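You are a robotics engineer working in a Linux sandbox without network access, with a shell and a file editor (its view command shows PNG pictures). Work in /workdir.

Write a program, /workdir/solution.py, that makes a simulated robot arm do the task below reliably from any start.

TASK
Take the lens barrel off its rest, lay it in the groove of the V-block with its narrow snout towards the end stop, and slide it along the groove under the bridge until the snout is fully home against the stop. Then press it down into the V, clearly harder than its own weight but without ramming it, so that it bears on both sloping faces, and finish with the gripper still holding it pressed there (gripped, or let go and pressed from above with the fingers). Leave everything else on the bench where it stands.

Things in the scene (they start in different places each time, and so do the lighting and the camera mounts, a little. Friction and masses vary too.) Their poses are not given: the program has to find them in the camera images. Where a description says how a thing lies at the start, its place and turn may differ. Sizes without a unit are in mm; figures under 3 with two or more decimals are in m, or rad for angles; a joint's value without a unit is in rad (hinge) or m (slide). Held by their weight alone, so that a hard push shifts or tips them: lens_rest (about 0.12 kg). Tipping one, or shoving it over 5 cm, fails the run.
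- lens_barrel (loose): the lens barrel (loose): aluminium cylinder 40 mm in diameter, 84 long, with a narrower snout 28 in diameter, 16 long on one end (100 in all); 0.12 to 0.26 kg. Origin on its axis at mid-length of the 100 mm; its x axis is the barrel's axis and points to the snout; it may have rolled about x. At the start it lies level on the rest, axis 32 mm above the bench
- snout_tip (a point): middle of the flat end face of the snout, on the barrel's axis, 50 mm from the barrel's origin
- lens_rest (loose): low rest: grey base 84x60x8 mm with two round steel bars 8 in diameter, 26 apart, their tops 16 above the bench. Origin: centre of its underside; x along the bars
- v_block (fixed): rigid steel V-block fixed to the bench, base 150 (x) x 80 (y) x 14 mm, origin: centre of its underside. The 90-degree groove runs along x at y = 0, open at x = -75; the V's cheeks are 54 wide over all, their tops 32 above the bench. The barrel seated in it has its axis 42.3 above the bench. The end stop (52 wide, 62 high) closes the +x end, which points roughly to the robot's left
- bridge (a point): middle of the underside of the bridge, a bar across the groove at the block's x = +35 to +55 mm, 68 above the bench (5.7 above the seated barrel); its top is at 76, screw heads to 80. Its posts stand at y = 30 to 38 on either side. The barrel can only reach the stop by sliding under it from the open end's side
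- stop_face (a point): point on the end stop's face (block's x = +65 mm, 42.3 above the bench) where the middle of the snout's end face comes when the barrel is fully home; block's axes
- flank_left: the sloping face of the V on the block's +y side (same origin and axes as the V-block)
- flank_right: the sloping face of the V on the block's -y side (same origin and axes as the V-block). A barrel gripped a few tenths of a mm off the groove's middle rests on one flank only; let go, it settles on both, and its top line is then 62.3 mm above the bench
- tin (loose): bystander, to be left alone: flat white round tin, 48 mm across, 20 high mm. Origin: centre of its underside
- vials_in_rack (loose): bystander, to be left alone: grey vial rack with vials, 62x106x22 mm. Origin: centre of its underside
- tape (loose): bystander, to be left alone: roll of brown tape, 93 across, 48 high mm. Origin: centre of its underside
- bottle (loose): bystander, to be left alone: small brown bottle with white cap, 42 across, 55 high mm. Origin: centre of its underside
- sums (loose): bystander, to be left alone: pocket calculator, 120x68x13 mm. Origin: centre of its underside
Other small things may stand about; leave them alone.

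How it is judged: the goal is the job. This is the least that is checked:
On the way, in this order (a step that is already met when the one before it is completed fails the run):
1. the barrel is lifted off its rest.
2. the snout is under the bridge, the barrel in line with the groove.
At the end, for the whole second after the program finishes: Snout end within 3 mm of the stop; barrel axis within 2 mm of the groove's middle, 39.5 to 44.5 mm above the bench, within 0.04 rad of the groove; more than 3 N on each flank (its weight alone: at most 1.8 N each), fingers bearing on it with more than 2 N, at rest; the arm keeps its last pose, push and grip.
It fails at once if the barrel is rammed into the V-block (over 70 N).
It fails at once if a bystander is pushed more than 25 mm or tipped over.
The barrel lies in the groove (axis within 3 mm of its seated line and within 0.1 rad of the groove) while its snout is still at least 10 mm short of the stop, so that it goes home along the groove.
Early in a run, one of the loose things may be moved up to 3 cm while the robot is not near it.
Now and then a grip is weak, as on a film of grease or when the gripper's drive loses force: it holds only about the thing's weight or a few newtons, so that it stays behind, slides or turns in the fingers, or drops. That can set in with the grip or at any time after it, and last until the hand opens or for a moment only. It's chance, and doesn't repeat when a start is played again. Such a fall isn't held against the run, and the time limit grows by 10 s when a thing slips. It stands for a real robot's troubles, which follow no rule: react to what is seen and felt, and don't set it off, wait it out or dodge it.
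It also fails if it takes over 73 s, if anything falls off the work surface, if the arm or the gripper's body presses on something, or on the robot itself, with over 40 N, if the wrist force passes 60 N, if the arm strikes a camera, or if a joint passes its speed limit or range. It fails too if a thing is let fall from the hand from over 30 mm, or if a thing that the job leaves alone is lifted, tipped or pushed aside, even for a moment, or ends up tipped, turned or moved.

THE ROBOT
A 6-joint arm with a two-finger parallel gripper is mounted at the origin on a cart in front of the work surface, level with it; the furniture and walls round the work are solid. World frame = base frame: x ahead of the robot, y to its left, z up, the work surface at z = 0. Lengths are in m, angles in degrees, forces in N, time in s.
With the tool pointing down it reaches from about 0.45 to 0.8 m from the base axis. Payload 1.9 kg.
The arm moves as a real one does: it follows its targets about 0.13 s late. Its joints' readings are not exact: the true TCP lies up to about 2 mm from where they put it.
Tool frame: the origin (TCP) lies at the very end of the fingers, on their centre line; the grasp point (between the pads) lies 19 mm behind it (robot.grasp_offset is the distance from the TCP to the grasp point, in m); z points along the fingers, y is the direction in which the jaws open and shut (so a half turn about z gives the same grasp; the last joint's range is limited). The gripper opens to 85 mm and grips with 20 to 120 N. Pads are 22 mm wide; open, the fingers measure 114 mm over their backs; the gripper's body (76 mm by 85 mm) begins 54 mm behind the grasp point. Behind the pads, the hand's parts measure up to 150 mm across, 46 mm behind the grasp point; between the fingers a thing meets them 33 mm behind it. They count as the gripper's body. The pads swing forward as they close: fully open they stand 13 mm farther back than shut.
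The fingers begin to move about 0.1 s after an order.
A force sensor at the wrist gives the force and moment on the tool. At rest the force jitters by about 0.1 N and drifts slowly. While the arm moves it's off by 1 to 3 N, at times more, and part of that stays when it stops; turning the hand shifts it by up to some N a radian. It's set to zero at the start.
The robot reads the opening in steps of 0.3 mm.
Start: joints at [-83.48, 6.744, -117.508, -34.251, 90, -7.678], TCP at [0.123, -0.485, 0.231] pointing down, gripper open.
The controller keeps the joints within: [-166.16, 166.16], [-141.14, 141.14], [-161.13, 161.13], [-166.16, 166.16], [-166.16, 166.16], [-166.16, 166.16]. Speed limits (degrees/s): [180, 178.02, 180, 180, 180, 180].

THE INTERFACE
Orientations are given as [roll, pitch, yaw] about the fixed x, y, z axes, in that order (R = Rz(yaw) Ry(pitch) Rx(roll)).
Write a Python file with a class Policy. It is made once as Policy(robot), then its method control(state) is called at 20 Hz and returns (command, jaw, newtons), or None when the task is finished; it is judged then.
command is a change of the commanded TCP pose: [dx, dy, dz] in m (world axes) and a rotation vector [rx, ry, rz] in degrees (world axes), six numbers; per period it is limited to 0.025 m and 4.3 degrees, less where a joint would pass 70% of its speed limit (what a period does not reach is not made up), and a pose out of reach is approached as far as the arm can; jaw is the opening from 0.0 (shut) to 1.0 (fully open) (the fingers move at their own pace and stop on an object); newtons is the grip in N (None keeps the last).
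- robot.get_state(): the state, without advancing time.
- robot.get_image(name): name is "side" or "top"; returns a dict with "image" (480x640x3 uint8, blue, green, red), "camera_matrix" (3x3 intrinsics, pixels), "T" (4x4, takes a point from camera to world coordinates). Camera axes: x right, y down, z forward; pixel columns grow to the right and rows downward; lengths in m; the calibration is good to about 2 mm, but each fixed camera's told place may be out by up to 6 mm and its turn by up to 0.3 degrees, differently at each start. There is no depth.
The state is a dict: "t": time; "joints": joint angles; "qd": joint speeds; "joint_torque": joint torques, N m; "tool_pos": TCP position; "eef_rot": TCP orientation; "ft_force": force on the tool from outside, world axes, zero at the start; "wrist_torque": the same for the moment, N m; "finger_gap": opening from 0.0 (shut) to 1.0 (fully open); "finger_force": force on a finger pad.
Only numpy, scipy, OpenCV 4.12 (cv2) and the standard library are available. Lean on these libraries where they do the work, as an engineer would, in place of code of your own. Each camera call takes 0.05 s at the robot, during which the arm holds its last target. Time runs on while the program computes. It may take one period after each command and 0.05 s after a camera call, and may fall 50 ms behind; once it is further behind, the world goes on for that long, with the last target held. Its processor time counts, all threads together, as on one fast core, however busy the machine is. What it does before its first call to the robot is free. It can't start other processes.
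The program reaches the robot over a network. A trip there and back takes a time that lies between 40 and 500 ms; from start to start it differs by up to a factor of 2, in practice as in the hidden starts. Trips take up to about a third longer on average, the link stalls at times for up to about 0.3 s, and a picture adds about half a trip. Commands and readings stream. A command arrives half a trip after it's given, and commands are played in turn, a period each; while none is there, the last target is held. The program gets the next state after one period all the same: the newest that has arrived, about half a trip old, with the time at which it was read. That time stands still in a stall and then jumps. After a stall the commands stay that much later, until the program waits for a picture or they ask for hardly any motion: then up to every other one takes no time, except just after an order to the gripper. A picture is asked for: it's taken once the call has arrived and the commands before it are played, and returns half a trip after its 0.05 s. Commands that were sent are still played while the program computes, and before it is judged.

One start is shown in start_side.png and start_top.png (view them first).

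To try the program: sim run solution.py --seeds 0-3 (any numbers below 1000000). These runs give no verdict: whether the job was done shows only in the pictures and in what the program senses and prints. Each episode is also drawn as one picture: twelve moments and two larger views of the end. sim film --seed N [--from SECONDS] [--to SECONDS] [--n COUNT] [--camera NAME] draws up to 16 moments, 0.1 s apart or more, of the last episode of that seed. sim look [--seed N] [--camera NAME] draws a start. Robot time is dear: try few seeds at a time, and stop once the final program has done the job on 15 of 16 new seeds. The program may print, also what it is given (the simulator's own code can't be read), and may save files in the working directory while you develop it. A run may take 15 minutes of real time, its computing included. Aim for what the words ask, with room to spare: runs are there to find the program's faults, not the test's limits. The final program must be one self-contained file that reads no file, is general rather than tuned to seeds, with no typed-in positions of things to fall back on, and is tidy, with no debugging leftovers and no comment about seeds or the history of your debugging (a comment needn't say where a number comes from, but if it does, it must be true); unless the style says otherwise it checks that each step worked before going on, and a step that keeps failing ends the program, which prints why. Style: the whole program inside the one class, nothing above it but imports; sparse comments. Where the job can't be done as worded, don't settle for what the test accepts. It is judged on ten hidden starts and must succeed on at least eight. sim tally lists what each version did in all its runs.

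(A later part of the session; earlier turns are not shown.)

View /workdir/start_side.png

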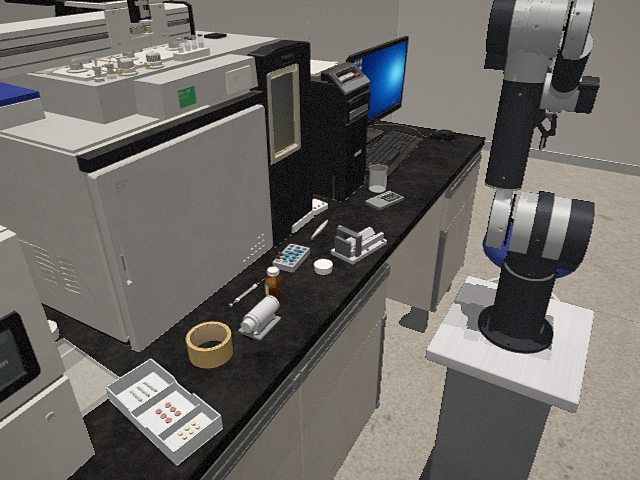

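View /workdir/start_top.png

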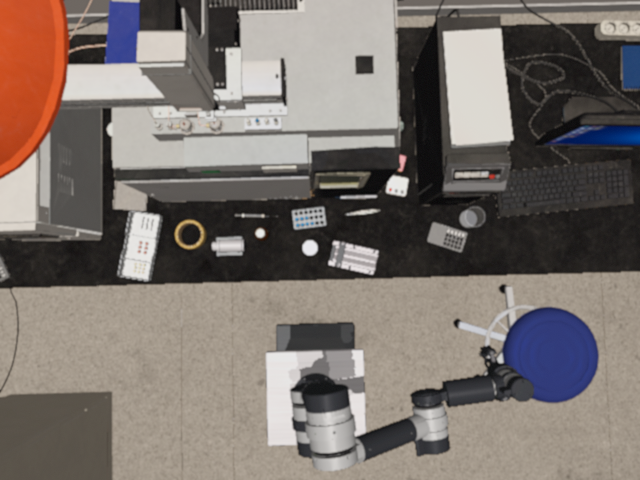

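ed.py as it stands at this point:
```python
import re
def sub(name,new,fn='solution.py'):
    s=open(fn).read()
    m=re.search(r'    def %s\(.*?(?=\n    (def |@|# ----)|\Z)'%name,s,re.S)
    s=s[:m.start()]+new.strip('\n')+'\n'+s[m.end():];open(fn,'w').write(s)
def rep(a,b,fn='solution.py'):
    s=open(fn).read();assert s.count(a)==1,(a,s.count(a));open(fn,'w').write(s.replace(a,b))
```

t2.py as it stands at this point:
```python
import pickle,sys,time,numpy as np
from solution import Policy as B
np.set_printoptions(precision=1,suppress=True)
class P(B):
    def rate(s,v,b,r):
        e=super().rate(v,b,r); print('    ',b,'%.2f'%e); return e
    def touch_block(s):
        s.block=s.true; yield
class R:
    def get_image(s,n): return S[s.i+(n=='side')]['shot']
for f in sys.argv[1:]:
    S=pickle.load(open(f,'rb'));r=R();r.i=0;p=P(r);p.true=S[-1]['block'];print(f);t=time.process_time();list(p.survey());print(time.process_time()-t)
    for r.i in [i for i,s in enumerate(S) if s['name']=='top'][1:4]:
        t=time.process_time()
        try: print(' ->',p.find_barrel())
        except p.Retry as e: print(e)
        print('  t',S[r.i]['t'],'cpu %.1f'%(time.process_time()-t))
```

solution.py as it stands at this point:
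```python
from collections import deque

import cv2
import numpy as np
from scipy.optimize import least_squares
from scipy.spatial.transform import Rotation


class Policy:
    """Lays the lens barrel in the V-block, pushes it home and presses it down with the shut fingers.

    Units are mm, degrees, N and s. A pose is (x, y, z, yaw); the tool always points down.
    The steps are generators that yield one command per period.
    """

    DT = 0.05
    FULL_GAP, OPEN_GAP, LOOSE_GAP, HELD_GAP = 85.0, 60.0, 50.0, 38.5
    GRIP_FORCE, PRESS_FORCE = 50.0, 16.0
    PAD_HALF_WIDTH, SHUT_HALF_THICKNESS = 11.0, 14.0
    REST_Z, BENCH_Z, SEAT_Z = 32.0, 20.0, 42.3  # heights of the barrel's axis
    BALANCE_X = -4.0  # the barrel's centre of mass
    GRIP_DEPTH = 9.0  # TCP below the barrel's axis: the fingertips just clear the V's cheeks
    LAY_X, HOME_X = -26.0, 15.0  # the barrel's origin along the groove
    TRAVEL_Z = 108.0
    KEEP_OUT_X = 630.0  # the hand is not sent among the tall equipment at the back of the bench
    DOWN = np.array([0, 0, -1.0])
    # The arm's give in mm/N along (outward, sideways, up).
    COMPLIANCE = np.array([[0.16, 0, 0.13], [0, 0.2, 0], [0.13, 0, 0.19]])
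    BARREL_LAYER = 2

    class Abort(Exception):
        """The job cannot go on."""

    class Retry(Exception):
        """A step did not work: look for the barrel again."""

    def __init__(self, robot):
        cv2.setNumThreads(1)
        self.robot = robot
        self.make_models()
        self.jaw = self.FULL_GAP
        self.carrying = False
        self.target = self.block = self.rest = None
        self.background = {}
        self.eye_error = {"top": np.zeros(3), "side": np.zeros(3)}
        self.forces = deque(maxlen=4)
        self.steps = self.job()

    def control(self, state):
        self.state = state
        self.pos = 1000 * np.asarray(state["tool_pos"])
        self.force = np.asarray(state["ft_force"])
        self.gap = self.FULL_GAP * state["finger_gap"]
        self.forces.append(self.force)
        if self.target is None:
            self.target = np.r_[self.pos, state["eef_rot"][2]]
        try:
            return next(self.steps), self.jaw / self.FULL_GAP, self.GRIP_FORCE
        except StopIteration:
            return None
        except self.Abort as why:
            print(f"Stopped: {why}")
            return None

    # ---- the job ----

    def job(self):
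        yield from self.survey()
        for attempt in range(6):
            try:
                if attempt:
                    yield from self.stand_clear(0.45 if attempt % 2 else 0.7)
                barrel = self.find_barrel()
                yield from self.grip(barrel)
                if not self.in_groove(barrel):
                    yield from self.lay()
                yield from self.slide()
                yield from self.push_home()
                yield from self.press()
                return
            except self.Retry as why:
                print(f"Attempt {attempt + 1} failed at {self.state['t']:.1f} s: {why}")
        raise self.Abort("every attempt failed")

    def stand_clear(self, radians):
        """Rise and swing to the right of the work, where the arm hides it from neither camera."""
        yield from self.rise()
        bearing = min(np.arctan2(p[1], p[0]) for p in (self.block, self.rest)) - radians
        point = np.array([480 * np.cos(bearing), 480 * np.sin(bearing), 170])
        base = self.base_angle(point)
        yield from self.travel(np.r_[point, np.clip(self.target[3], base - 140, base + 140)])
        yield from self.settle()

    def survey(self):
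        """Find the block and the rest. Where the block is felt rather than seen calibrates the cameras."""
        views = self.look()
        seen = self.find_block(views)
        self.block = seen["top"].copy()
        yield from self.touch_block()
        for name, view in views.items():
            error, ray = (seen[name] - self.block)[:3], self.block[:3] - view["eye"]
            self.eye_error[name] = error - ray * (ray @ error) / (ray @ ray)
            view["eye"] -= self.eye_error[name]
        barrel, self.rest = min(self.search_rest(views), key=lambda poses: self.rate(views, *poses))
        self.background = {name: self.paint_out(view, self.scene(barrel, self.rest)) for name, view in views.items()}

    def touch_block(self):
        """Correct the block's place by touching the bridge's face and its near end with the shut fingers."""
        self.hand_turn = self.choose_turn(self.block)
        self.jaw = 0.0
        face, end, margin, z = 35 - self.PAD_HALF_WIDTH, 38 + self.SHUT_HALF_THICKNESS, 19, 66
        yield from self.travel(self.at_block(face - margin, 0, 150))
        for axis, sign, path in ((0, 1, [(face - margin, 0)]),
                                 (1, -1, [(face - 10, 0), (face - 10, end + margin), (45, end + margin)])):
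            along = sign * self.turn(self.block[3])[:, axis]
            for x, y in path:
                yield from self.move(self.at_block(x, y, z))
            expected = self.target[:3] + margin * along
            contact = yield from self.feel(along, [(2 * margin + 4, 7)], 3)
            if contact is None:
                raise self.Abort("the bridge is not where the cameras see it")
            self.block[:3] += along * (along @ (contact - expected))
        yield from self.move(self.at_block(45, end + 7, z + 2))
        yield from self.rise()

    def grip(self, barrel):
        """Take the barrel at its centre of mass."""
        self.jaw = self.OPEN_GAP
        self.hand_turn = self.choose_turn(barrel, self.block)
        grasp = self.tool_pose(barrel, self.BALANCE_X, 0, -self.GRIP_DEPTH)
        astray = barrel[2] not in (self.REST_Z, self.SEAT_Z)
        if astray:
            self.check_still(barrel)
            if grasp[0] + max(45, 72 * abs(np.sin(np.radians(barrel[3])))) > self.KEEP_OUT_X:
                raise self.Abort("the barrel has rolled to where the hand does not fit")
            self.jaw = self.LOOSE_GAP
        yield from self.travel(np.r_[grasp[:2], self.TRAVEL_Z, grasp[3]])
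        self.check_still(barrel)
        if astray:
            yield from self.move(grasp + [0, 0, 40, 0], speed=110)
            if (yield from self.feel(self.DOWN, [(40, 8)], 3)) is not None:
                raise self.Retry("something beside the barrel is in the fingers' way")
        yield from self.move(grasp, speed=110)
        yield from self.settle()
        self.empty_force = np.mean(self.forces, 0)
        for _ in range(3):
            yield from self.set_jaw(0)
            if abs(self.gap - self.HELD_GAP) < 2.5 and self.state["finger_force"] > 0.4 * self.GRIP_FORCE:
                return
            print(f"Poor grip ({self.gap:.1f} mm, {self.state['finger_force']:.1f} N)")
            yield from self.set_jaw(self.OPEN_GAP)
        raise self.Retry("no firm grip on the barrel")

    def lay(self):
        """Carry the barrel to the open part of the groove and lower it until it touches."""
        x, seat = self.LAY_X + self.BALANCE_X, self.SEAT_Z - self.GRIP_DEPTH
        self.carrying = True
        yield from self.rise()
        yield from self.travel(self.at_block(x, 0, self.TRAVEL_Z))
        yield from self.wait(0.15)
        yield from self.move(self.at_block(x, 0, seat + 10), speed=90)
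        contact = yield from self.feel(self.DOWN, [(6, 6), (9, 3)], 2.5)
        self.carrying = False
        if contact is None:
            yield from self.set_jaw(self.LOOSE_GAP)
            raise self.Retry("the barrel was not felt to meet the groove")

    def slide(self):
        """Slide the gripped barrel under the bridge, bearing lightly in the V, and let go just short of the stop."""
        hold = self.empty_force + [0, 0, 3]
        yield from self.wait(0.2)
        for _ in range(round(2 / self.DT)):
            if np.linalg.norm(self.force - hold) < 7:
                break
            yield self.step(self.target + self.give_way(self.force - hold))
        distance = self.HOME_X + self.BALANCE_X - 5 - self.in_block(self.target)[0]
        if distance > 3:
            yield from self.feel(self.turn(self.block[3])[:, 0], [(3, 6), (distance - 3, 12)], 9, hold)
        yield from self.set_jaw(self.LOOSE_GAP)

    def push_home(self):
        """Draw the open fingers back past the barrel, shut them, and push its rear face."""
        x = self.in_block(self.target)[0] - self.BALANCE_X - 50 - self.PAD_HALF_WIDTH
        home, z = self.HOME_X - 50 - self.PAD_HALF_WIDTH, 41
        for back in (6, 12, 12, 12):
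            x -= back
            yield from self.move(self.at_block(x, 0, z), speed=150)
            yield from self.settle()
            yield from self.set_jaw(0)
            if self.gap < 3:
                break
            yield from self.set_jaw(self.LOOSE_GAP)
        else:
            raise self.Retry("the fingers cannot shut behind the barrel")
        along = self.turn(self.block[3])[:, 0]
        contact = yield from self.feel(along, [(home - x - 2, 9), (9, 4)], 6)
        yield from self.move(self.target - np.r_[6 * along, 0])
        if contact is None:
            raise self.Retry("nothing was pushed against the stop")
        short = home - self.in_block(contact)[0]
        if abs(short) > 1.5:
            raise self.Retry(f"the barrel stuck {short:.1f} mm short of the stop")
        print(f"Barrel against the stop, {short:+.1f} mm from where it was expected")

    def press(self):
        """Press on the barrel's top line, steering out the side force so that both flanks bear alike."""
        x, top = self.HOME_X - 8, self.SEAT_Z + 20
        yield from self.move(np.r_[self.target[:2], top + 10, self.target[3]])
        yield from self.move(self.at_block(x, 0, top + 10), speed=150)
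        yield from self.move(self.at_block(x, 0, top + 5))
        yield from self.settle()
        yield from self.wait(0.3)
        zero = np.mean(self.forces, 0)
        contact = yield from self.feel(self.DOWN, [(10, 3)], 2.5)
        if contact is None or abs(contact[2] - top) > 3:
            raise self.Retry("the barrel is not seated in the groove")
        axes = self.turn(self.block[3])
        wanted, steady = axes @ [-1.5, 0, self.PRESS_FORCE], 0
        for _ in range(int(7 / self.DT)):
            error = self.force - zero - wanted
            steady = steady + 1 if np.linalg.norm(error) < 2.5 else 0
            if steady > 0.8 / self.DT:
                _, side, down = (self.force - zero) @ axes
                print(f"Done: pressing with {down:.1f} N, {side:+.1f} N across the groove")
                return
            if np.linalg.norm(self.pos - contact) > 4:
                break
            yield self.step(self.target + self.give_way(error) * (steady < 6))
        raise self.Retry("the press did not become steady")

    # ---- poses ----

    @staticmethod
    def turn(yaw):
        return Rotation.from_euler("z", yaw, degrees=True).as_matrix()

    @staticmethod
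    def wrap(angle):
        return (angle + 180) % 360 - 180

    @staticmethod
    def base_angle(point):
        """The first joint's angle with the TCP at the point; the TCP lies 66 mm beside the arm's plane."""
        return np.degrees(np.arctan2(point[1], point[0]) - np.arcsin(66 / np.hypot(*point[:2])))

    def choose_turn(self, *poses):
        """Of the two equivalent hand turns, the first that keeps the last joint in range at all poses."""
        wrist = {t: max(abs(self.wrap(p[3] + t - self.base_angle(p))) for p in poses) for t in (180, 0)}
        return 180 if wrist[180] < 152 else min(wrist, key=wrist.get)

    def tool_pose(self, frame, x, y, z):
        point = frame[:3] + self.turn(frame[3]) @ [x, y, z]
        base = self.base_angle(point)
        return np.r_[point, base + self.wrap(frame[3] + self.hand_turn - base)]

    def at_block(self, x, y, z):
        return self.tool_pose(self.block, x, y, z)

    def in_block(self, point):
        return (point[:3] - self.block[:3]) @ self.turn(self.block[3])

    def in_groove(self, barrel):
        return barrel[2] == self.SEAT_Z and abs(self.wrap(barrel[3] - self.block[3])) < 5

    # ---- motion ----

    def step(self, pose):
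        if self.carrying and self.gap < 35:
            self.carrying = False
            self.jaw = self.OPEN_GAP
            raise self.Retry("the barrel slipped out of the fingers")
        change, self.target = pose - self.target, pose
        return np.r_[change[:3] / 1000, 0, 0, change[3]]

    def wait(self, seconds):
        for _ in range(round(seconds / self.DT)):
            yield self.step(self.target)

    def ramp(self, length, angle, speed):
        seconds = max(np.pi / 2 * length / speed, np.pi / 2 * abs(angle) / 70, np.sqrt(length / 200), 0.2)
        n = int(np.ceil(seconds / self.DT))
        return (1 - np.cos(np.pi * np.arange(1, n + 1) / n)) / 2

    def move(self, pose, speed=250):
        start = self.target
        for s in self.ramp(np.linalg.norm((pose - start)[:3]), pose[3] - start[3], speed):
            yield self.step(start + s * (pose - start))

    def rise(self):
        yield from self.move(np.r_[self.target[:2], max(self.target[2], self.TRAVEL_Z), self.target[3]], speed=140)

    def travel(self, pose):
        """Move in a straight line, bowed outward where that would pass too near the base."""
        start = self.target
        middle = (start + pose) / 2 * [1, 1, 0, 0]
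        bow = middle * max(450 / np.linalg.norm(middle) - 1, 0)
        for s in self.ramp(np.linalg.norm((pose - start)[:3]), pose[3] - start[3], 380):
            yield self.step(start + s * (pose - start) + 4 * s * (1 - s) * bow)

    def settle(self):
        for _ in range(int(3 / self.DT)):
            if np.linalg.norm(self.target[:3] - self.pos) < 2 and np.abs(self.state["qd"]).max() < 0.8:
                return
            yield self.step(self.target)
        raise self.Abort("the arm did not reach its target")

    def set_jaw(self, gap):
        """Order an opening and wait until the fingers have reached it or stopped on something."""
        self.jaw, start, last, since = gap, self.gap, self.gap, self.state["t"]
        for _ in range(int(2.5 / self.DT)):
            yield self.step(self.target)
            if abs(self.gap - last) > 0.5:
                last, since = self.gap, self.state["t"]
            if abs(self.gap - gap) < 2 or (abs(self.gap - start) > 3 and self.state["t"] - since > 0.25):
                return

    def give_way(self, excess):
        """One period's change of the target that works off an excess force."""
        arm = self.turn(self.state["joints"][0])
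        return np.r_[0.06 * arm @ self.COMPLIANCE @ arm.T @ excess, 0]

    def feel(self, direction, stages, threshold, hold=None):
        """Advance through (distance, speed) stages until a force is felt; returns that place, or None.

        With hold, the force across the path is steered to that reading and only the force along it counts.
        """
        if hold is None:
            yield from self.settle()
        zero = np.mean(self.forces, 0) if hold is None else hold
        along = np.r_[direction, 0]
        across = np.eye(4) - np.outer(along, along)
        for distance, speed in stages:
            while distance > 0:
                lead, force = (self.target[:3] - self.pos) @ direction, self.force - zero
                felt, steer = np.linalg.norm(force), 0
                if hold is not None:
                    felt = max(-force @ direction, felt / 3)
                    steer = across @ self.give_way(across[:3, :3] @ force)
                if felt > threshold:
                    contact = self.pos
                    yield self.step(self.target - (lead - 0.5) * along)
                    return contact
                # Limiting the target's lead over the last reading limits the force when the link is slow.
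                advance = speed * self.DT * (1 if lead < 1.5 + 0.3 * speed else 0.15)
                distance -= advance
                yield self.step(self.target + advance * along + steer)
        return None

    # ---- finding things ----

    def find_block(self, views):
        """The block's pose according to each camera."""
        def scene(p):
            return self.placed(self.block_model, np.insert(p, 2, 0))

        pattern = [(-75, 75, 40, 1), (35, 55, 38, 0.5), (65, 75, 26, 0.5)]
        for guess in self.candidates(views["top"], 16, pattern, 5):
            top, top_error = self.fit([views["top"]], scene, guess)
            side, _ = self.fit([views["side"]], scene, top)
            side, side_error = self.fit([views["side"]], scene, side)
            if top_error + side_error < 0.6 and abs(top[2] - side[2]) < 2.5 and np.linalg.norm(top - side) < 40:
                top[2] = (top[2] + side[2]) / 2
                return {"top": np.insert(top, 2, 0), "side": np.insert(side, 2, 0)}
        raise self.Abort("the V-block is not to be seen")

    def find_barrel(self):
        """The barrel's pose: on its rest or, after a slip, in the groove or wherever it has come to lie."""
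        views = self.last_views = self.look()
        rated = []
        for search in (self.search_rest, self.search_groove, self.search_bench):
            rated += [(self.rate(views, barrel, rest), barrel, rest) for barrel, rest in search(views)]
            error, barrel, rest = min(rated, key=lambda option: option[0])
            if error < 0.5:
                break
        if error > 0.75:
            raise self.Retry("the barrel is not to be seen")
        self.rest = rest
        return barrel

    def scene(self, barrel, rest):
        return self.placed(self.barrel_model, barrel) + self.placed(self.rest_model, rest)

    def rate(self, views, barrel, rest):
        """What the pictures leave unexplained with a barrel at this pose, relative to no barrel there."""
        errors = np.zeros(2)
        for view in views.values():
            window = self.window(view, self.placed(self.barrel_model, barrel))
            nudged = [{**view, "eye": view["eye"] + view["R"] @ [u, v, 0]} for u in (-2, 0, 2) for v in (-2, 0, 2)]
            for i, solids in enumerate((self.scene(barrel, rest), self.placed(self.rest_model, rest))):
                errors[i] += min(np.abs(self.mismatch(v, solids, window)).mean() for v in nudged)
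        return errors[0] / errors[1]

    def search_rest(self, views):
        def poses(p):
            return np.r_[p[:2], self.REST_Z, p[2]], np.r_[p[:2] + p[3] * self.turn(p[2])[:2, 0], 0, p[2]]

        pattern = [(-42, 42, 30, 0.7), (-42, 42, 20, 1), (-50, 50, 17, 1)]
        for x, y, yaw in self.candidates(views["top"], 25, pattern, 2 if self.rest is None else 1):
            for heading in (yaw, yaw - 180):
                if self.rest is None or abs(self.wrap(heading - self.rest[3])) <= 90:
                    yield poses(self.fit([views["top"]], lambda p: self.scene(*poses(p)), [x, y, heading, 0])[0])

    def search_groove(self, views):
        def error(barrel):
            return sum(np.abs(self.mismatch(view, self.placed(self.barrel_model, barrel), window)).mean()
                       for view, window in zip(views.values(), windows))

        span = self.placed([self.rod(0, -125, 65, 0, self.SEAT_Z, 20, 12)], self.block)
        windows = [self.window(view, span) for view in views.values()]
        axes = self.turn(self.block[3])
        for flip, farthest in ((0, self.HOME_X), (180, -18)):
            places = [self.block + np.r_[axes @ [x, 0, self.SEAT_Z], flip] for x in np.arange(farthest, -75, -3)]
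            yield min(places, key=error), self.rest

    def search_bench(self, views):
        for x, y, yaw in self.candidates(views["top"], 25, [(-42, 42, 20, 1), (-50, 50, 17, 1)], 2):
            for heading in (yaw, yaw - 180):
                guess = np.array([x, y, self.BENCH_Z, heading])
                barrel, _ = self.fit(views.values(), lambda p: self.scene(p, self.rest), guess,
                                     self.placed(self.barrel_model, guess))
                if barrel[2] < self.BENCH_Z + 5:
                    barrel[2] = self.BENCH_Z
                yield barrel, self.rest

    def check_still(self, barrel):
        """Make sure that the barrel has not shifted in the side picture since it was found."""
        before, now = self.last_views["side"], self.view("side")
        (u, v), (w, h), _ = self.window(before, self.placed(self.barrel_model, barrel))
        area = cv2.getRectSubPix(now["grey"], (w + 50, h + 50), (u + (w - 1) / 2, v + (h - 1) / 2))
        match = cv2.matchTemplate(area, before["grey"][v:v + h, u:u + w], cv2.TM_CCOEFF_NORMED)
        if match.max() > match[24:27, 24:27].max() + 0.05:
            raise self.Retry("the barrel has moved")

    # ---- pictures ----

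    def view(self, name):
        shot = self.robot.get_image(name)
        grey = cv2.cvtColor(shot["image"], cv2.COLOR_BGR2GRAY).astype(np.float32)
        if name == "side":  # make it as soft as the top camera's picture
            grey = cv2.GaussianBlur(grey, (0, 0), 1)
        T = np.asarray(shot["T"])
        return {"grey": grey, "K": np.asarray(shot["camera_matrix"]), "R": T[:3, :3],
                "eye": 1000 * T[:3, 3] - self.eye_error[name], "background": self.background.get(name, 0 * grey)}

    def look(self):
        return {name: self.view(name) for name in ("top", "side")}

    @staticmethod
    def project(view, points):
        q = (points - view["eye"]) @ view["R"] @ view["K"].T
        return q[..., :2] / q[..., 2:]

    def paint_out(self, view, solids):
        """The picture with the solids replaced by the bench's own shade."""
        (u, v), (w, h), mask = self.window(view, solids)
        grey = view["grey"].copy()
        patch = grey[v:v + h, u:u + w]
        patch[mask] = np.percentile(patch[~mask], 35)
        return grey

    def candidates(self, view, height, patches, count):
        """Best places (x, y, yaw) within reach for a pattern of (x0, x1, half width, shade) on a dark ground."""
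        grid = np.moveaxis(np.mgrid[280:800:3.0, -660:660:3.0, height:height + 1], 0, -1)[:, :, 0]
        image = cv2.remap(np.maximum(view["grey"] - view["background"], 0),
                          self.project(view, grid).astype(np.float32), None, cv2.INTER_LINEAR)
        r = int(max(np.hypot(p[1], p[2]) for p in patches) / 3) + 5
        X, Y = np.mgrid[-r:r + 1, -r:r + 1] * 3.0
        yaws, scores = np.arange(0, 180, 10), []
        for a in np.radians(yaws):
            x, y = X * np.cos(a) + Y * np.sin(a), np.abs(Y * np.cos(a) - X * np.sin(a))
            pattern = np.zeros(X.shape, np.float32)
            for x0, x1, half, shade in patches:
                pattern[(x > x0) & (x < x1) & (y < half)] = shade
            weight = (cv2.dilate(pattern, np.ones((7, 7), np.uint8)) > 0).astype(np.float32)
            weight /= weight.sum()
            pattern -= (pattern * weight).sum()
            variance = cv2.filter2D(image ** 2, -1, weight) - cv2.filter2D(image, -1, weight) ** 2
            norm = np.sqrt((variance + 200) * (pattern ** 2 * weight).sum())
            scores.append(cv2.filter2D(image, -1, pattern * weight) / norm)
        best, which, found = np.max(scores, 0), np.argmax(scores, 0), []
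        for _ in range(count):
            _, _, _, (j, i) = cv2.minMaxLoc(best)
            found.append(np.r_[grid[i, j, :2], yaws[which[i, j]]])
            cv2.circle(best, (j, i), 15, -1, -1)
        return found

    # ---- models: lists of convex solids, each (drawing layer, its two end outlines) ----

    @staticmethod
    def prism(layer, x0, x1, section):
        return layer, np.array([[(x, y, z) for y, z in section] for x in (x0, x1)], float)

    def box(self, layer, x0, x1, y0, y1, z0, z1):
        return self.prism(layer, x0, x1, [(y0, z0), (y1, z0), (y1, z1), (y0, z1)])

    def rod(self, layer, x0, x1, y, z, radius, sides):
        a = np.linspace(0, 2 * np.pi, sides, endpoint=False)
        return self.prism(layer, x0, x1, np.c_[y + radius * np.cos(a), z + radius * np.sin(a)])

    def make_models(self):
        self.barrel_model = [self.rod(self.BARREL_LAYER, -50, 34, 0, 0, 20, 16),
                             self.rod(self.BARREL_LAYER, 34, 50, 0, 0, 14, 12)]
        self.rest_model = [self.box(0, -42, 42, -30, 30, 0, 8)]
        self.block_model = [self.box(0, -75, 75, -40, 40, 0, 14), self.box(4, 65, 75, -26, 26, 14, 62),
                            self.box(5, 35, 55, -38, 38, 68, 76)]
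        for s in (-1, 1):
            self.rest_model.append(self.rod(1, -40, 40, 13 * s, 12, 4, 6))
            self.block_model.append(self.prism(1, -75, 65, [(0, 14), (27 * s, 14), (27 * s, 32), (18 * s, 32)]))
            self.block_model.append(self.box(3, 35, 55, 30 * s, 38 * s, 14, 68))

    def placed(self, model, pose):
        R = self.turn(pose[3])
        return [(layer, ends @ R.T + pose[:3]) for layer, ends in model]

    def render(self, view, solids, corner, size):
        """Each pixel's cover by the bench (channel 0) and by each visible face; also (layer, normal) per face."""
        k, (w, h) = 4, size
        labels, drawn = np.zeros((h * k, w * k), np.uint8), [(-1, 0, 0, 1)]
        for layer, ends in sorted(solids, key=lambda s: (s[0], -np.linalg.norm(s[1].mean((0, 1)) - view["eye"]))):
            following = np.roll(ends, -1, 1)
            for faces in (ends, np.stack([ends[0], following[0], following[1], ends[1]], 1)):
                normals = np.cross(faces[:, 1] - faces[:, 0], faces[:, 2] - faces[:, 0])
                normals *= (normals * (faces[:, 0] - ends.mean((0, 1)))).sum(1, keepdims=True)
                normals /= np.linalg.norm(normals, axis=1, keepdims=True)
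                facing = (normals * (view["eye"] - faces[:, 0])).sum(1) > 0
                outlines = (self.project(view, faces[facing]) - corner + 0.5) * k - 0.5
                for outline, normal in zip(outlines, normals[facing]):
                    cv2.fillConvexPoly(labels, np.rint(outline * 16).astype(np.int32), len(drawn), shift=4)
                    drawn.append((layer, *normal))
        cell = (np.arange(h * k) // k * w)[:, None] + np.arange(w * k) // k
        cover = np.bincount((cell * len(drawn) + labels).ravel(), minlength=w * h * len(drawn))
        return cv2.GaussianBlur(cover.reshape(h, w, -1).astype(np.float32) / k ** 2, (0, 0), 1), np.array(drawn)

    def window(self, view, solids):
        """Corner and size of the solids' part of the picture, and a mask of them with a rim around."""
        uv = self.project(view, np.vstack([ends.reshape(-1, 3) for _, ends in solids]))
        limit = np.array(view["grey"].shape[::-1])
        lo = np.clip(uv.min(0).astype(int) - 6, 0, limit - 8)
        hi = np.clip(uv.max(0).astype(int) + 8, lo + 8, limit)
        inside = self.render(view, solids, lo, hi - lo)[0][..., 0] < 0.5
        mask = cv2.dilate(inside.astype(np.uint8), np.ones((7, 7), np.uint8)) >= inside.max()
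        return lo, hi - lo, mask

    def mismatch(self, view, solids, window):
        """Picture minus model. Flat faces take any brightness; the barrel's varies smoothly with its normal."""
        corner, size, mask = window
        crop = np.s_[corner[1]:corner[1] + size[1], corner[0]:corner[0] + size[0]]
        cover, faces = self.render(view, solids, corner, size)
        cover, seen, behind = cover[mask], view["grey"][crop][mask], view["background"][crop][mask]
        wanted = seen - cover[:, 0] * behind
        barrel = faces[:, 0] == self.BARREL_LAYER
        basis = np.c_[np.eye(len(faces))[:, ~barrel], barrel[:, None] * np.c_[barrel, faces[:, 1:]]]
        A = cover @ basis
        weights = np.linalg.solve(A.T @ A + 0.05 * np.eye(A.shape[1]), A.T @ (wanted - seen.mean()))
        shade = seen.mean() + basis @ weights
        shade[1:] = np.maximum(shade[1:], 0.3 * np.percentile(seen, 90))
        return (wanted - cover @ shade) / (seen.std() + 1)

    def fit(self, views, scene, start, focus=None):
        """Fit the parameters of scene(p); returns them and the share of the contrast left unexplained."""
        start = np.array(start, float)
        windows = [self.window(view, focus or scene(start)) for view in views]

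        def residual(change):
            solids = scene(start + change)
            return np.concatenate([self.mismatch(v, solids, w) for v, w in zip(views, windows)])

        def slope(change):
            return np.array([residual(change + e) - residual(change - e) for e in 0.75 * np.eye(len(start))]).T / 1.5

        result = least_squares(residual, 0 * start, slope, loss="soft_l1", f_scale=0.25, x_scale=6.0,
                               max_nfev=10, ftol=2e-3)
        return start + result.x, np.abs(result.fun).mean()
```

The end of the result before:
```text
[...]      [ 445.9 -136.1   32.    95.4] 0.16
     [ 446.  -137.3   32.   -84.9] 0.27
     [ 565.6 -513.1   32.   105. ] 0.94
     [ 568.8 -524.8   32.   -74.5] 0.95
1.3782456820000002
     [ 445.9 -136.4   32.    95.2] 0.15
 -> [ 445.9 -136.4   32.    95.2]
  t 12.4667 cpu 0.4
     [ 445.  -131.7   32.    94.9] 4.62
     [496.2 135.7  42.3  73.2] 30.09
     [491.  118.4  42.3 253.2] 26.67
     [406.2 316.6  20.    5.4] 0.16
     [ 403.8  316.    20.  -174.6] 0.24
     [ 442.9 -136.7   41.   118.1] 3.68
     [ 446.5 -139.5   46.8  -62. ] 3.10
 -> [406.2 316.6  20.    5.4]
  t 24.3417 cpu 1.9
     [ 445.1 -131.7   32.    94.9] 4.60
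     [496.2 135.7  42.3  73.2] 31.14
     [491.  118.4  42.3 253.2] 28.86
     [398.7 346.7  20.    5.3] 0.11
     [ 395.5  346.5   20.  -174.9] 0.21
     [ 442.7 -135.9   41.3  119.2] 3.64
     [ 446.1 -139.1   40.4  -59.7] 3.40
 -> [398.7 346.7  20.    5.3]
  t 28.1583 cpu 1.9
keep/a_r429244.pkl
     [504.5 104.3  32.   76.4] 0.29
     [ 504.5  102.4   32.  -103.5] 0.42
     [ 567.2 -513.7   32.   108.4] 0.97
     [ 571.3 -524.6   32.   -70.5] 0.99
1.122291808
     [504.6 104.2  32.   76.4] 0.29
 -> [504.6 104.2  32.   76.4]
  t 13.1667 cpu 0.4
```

```bash
cd /workdir; python3 - <<'E'
from ed import *
sub('rate','''
    def rate(self, views, barrel, rest):
        """What the pictures leave unexplained with a barrel at this pose, relative to no barrel there."""
        ratio = 1.0
        for view in views.values():
            window = self.window(view, self.placed(self.barrel_model, barrel))
            nudged = [{**view, "eye": view["eye"] + view["R"] @ [u, v, 0]} for u in (-2, 0, 2) for v in (-2, 0, 2)]
            present, absent = (min(np.abs(self.mismatch(v, solids, window)).mean() for v in nudged)
                               for solids in (self.scene(barrel, rest), self.placed(self.rest_model, rest)))
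            ratio *= (present + 1e-3) / (absent + 1e-3)
        return np.sqrt(ratio)
''')
rep("if error < 0.5:","if error < 0.42:")
E
OPENBLAS_NUM_THREADS=1 python3 t2.py keep/a_* | grep -A2 keep; cat solution.py hook.py > dev.py; sim run dev.py --seeds 4-9
```

```text
keep/a_r413993.pkl
     [ 505.1 -163.7   32.    62. ] 0.16
     [ 504.  -165.3   32.  -117.9] 0.27
--
keep/a_r427722.pkl
     [460.2 136.3  32.   80.3] 0.31
     [ 459.8  134.7   32.  -100.1] 0.41
--
keep/a_r427945.pkl
     [ 445.9 -136.1   32.    95.4] 0.16
     [ 446.  -137.3   32.   -84.9] 0.28
--
keep/a_r429244.pkl
     [504.5 104.3  32.   76.4] 0.28
     [ 504.5  102.4   32.  -103.5] 0.41
seed 4: ran (45.91 s, 1.26 s of it while the program computed)
  peaks (forces smoothed over 0.04 s; joint_speed as a share of its limit): {'wrist_N': 18.65, 'joint_speed': 0.35}
  printed:
    id 429912
    block {'top': array([448.37, 123.31,   0.  ,  75.4 ]), 'side': array([451.54, 127.52,   0.  ,  75.52])}
    8.3 feel [24.45 -0.12 66.48]
    13.8 feel [44.76 46.78 66.35]
       rate [ 465.72 -279.03   32.     72.89] 0.314
       rate [ 466.16 -280.79   32.   -106.9 ] 0.412
       rate [ 561.86 -511.65   32.    108.69] 0.905
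       rate [ 566.7  -522.88   32.    -71.17] 0.913
       rate [ 465.86 -279.12   32.     72.84] 0.377
    14.5 barrel [ 465.86 -279.12   32.     72.84] eye {'top': array([-5.17,  0.88,  0.  ]), 'side': array([-0.21,  2.22, -2.6 ])}
    20.5 grip 38.2 50.6 [-0.96  0.62  4.23]
    27.3 feel [-30.07  -0.    34.42]
    32.4 feel None
    36.8 feel [-45.86  -0.23  41.69]
    Barrel against the stop, -0.1 mm from where it was expected
    41.3 feel [ 6.97 -0.03 62.59]
    Done: pressing with 17.4 N, +1.5 N across the groove
seed 5: ran (44.44 s, 1.21 s of it while the program computed)
  peaks (forces smoothed over 0.04 s; joint_speed as a share of its limit): {'wrist_N': 24.2, 'joint_speed': 0.34}
  printed:
    id 404331
    block {'top': array([ 492.72, -167.67,    0.  ,   82.28]), 'side': array([ 493.98, -165.68,    0.  ,   82.35])}
    7.9 feel [25.31 -0.07 66.56]
    12.9 feel [44.83 51.7  66.32]
       rate [498.66 176.78  32.    67.86] 0.179
       rate [ 497.9   174.87   32.   -112.24] 0.324
       rate [ 570.59 -527.77   32.    110.68] 0.983
       rate [ 569.17 -523.44   32.    -69.86] 0.935
       rate [498.71 176.95  32.    67.88] 0.178
    13.5 barrel [498.71 176.95  32.    67.88] eye {'top': array([-0.48, -1.25,  0.08]), 'side': array([ 0.89,  0.52, -0.14])}
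    19.4 grip 38.2 50.8 [-0.58 -0.05  2.87]
    26.3 feel [-30.28  -0.01  34.21]
    30.3 feel None
    35.2 feel [-45.88  -0.03  41.66]
    Barrel against the stop, -0.1 mm from where it was expected
    39.6 feel [ 7.02 -0.08 62.62]
    Done: pressing with 16.4 N, +0.8 N across the groove
seed 6: ran (42.43 s, 1.25 s of it while the program computed)
  peaks (forces smoothed over 0.04 s; joint_speed as a share of its limit): {'wrist_N': 21.67, 'joint_speed': 0.32}
  printed:
    id 412111
    block {'top': array([460.75, 160.78,   0.  ,  85.51]), 'side': array([462.22, 165.1 ,   0.  ,  85.07])}
    8.9 feel [28.1  -0.07 66.5 ]
    13.4 feel [44.76 54.27 66.38]
       rate [ 425.46 -125.37   32.     82.1 ] 0.175
       rate [ 425.28 -127.05   32.    -97.67] 0.352
       rate [ 568.98 -513.33   32.    108.65] 0.971
       rate [ 573.01 -525.95   32.    -71.89] 0.957
       rate [ 425.44 -125.4    32.     82.16] 0.176
    14.1 barrel [ 425.44 -125.4    32.     82.16] eye {'top': array([ 1.95, -4.22, -0.42]), 'side': array([2.78, 0.99, 0.91])}
    19.4 grip 38.2 50.0 [-1.23  0.86  1.69]
    26.0 feel [-30.11  -0.09  33.9 ]
    30.7 feel None
    34.8 feel [-45.89  -0.17  41.59]
    Barrel against the stop, -0.1 mm from where it was expected
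    39.0 feel [ 6.93 -0.09 62.58]
    Done: pressing with 15.9 N, +1.6 N across the groove
seed 7: ran (43.17 s, 1.27 s of it while the program computed)
  peaks (forces smoothed over 0.04 s; joint_speed as a share of its limit): {'wrist_N': 38.15, 'joint_speed': 0.35}
  printed:
    id 429042
    block {'top': array([531.26, -70.69,   0.  ,  80.19]), 'side': array([527.74, -67.12,   0.  ,  79.96])}
    7.6 feel [23.75 -0.09 66.52]
    11.7 feel [44.88 57.88 66.11]
       rate [560.6  314.21  32.    93.65] 0.187
       rate [560.82 311.69  32.   -86.54] 0.333
       rate [ 567.74 -511.59   32.    107.93] 0.924
       rate [ 571.31 -524.01   32.    -70.01] 0.961
       rate [560.6  314.14  32.    93.5 ] 0.189
    12.4 barrel [560.6  314.14  32.    93.5 ] eye {'top': array([ 5.82, -0.75,  0.34]), 'side': array([ 2.77,  2.05, -0.55])}
    17.8 grip 38.2 50.0 [-1.15 -0.63  4.34]
    24.8 feel [-30.22   0.04  33.91]
    30.6 feel None
    34.8 feel [-45.92   0.05  41.46]
    Barrel against the stop, -0.1 mm from where it was expected
    39.1 feel [ 6.99 -0.29 62.61]
    Done: pressing with 16.3 N, +1.7 N across the groove
seed 8: ran (46.84 s, 1.32 s of it while the program computed)
  peaks (forces smoothed over 0.04 s; joint_speed as a share of its limit): {'wrist_N': 25.92, 'joint_speed': 0.28}
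  printed:
    id 403202
    block {'top': array([450.73, 193.3 ,   0.  ,  99.65]), 'side': array([451.74, 183.11,   0.  ,  99.65])}
    9.2 feel [26.07  0.   66.52]
    14.2 feel [44.78 52.57 66.35]
       rate [ 483.02 -152.97   32.     79.61] 0.194
       rate [ 483.61 -154.1    32.   -100.17] 0.335
       rate [ 564.52 -514.77   32.    110.59] 0.879
       rate [ 568.6  -525.61   32.    -68.44] 0.901
       rate [ 483.33 -153.05   32.     79.28] 0.197
    14.8 barrel [ 483.33 -153.05   32.     79.28] eye {'top': array([ 0.91, -1.92, -0.2 ]), 'side': array([-1.71, -6.5 ,  5.52])}
    21.1 grip 38.2 49.7 [-1.11  0.73  3.22]
    27.9 feel [-30.12  -0.06  34.15]
    32.3 feel None
    37.1 feel [-45.87  -0.2   41.99]
    Barrel against the stop, -0.1 mm from where it was expected
    41.8 feel [ 6.94 -0.14 62.58]
    Done: pressing with 16.5 N, +1.1 N across the groove
seed 9: ran (40.99 s, 1.41 s of it while the program computed)
  peaks (forces smoothed over 0.04 s; joint_speed as a share of its limit): {'wrist_N': 18.23, 'joint_speed': 0.28}
  printed:
    id 401932
    block {'top': array([ 489.66, -114.75,    0.  ,   99.46]), 'side': array([475.9 , -94.59,   0.  ,  99.8 ])}
    7.5 feel [24.76  0.02 66.56]
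    10.9 feel [44.81 61.19 66.37]
       rate [475.63 149.09  32.   133.16] 0.250
       rate [477.15 149.06  32.   -47.87] 0.434
       rate [ 565.94 -510.99   32.    105.  ] 0.920
       rate [ 569.62 -523.87   32.    -73.25] 0.943
       rate [475.36 149.44  32.   133.25] 0.242
    11.5 barrel [475.36 149.44  32.   133.25] eye {'top': array([9.17, 0.77, 0.36]), 'side': array([ 2.17,  7.7 , -9.33])}
    16.6 grip 38.2 49.9 [-0.11 -1.51  3.55]
    23.1 feel [-30.37   0.01  34.21]
    27.9 feel None
    32.1 feel [-45.91  -0.03  41.71]
    Barrel against the stop, -0.1 mm from where it was expected
    36.3 feel [ 6.92 -0.16 62.59]
    Done: pressing with 15.9 N, +0.5 N across the groove
seed 4 drawn, picture: /workdir/pics/film_18_4.png
seed 5 drawn, picture: /workdir/pics/film_18_5.png
seed 6 drawn, picture: /workdir/pics/film_18_6.png
seed 7 drawn, picture: /workdir/pics/film_18_7.png
seed 8 drawn, picture: /workdir/pics/film_18_8.png
seed 9 drawn, picture: /workdir/pics/film_18_9.png
6 run
```

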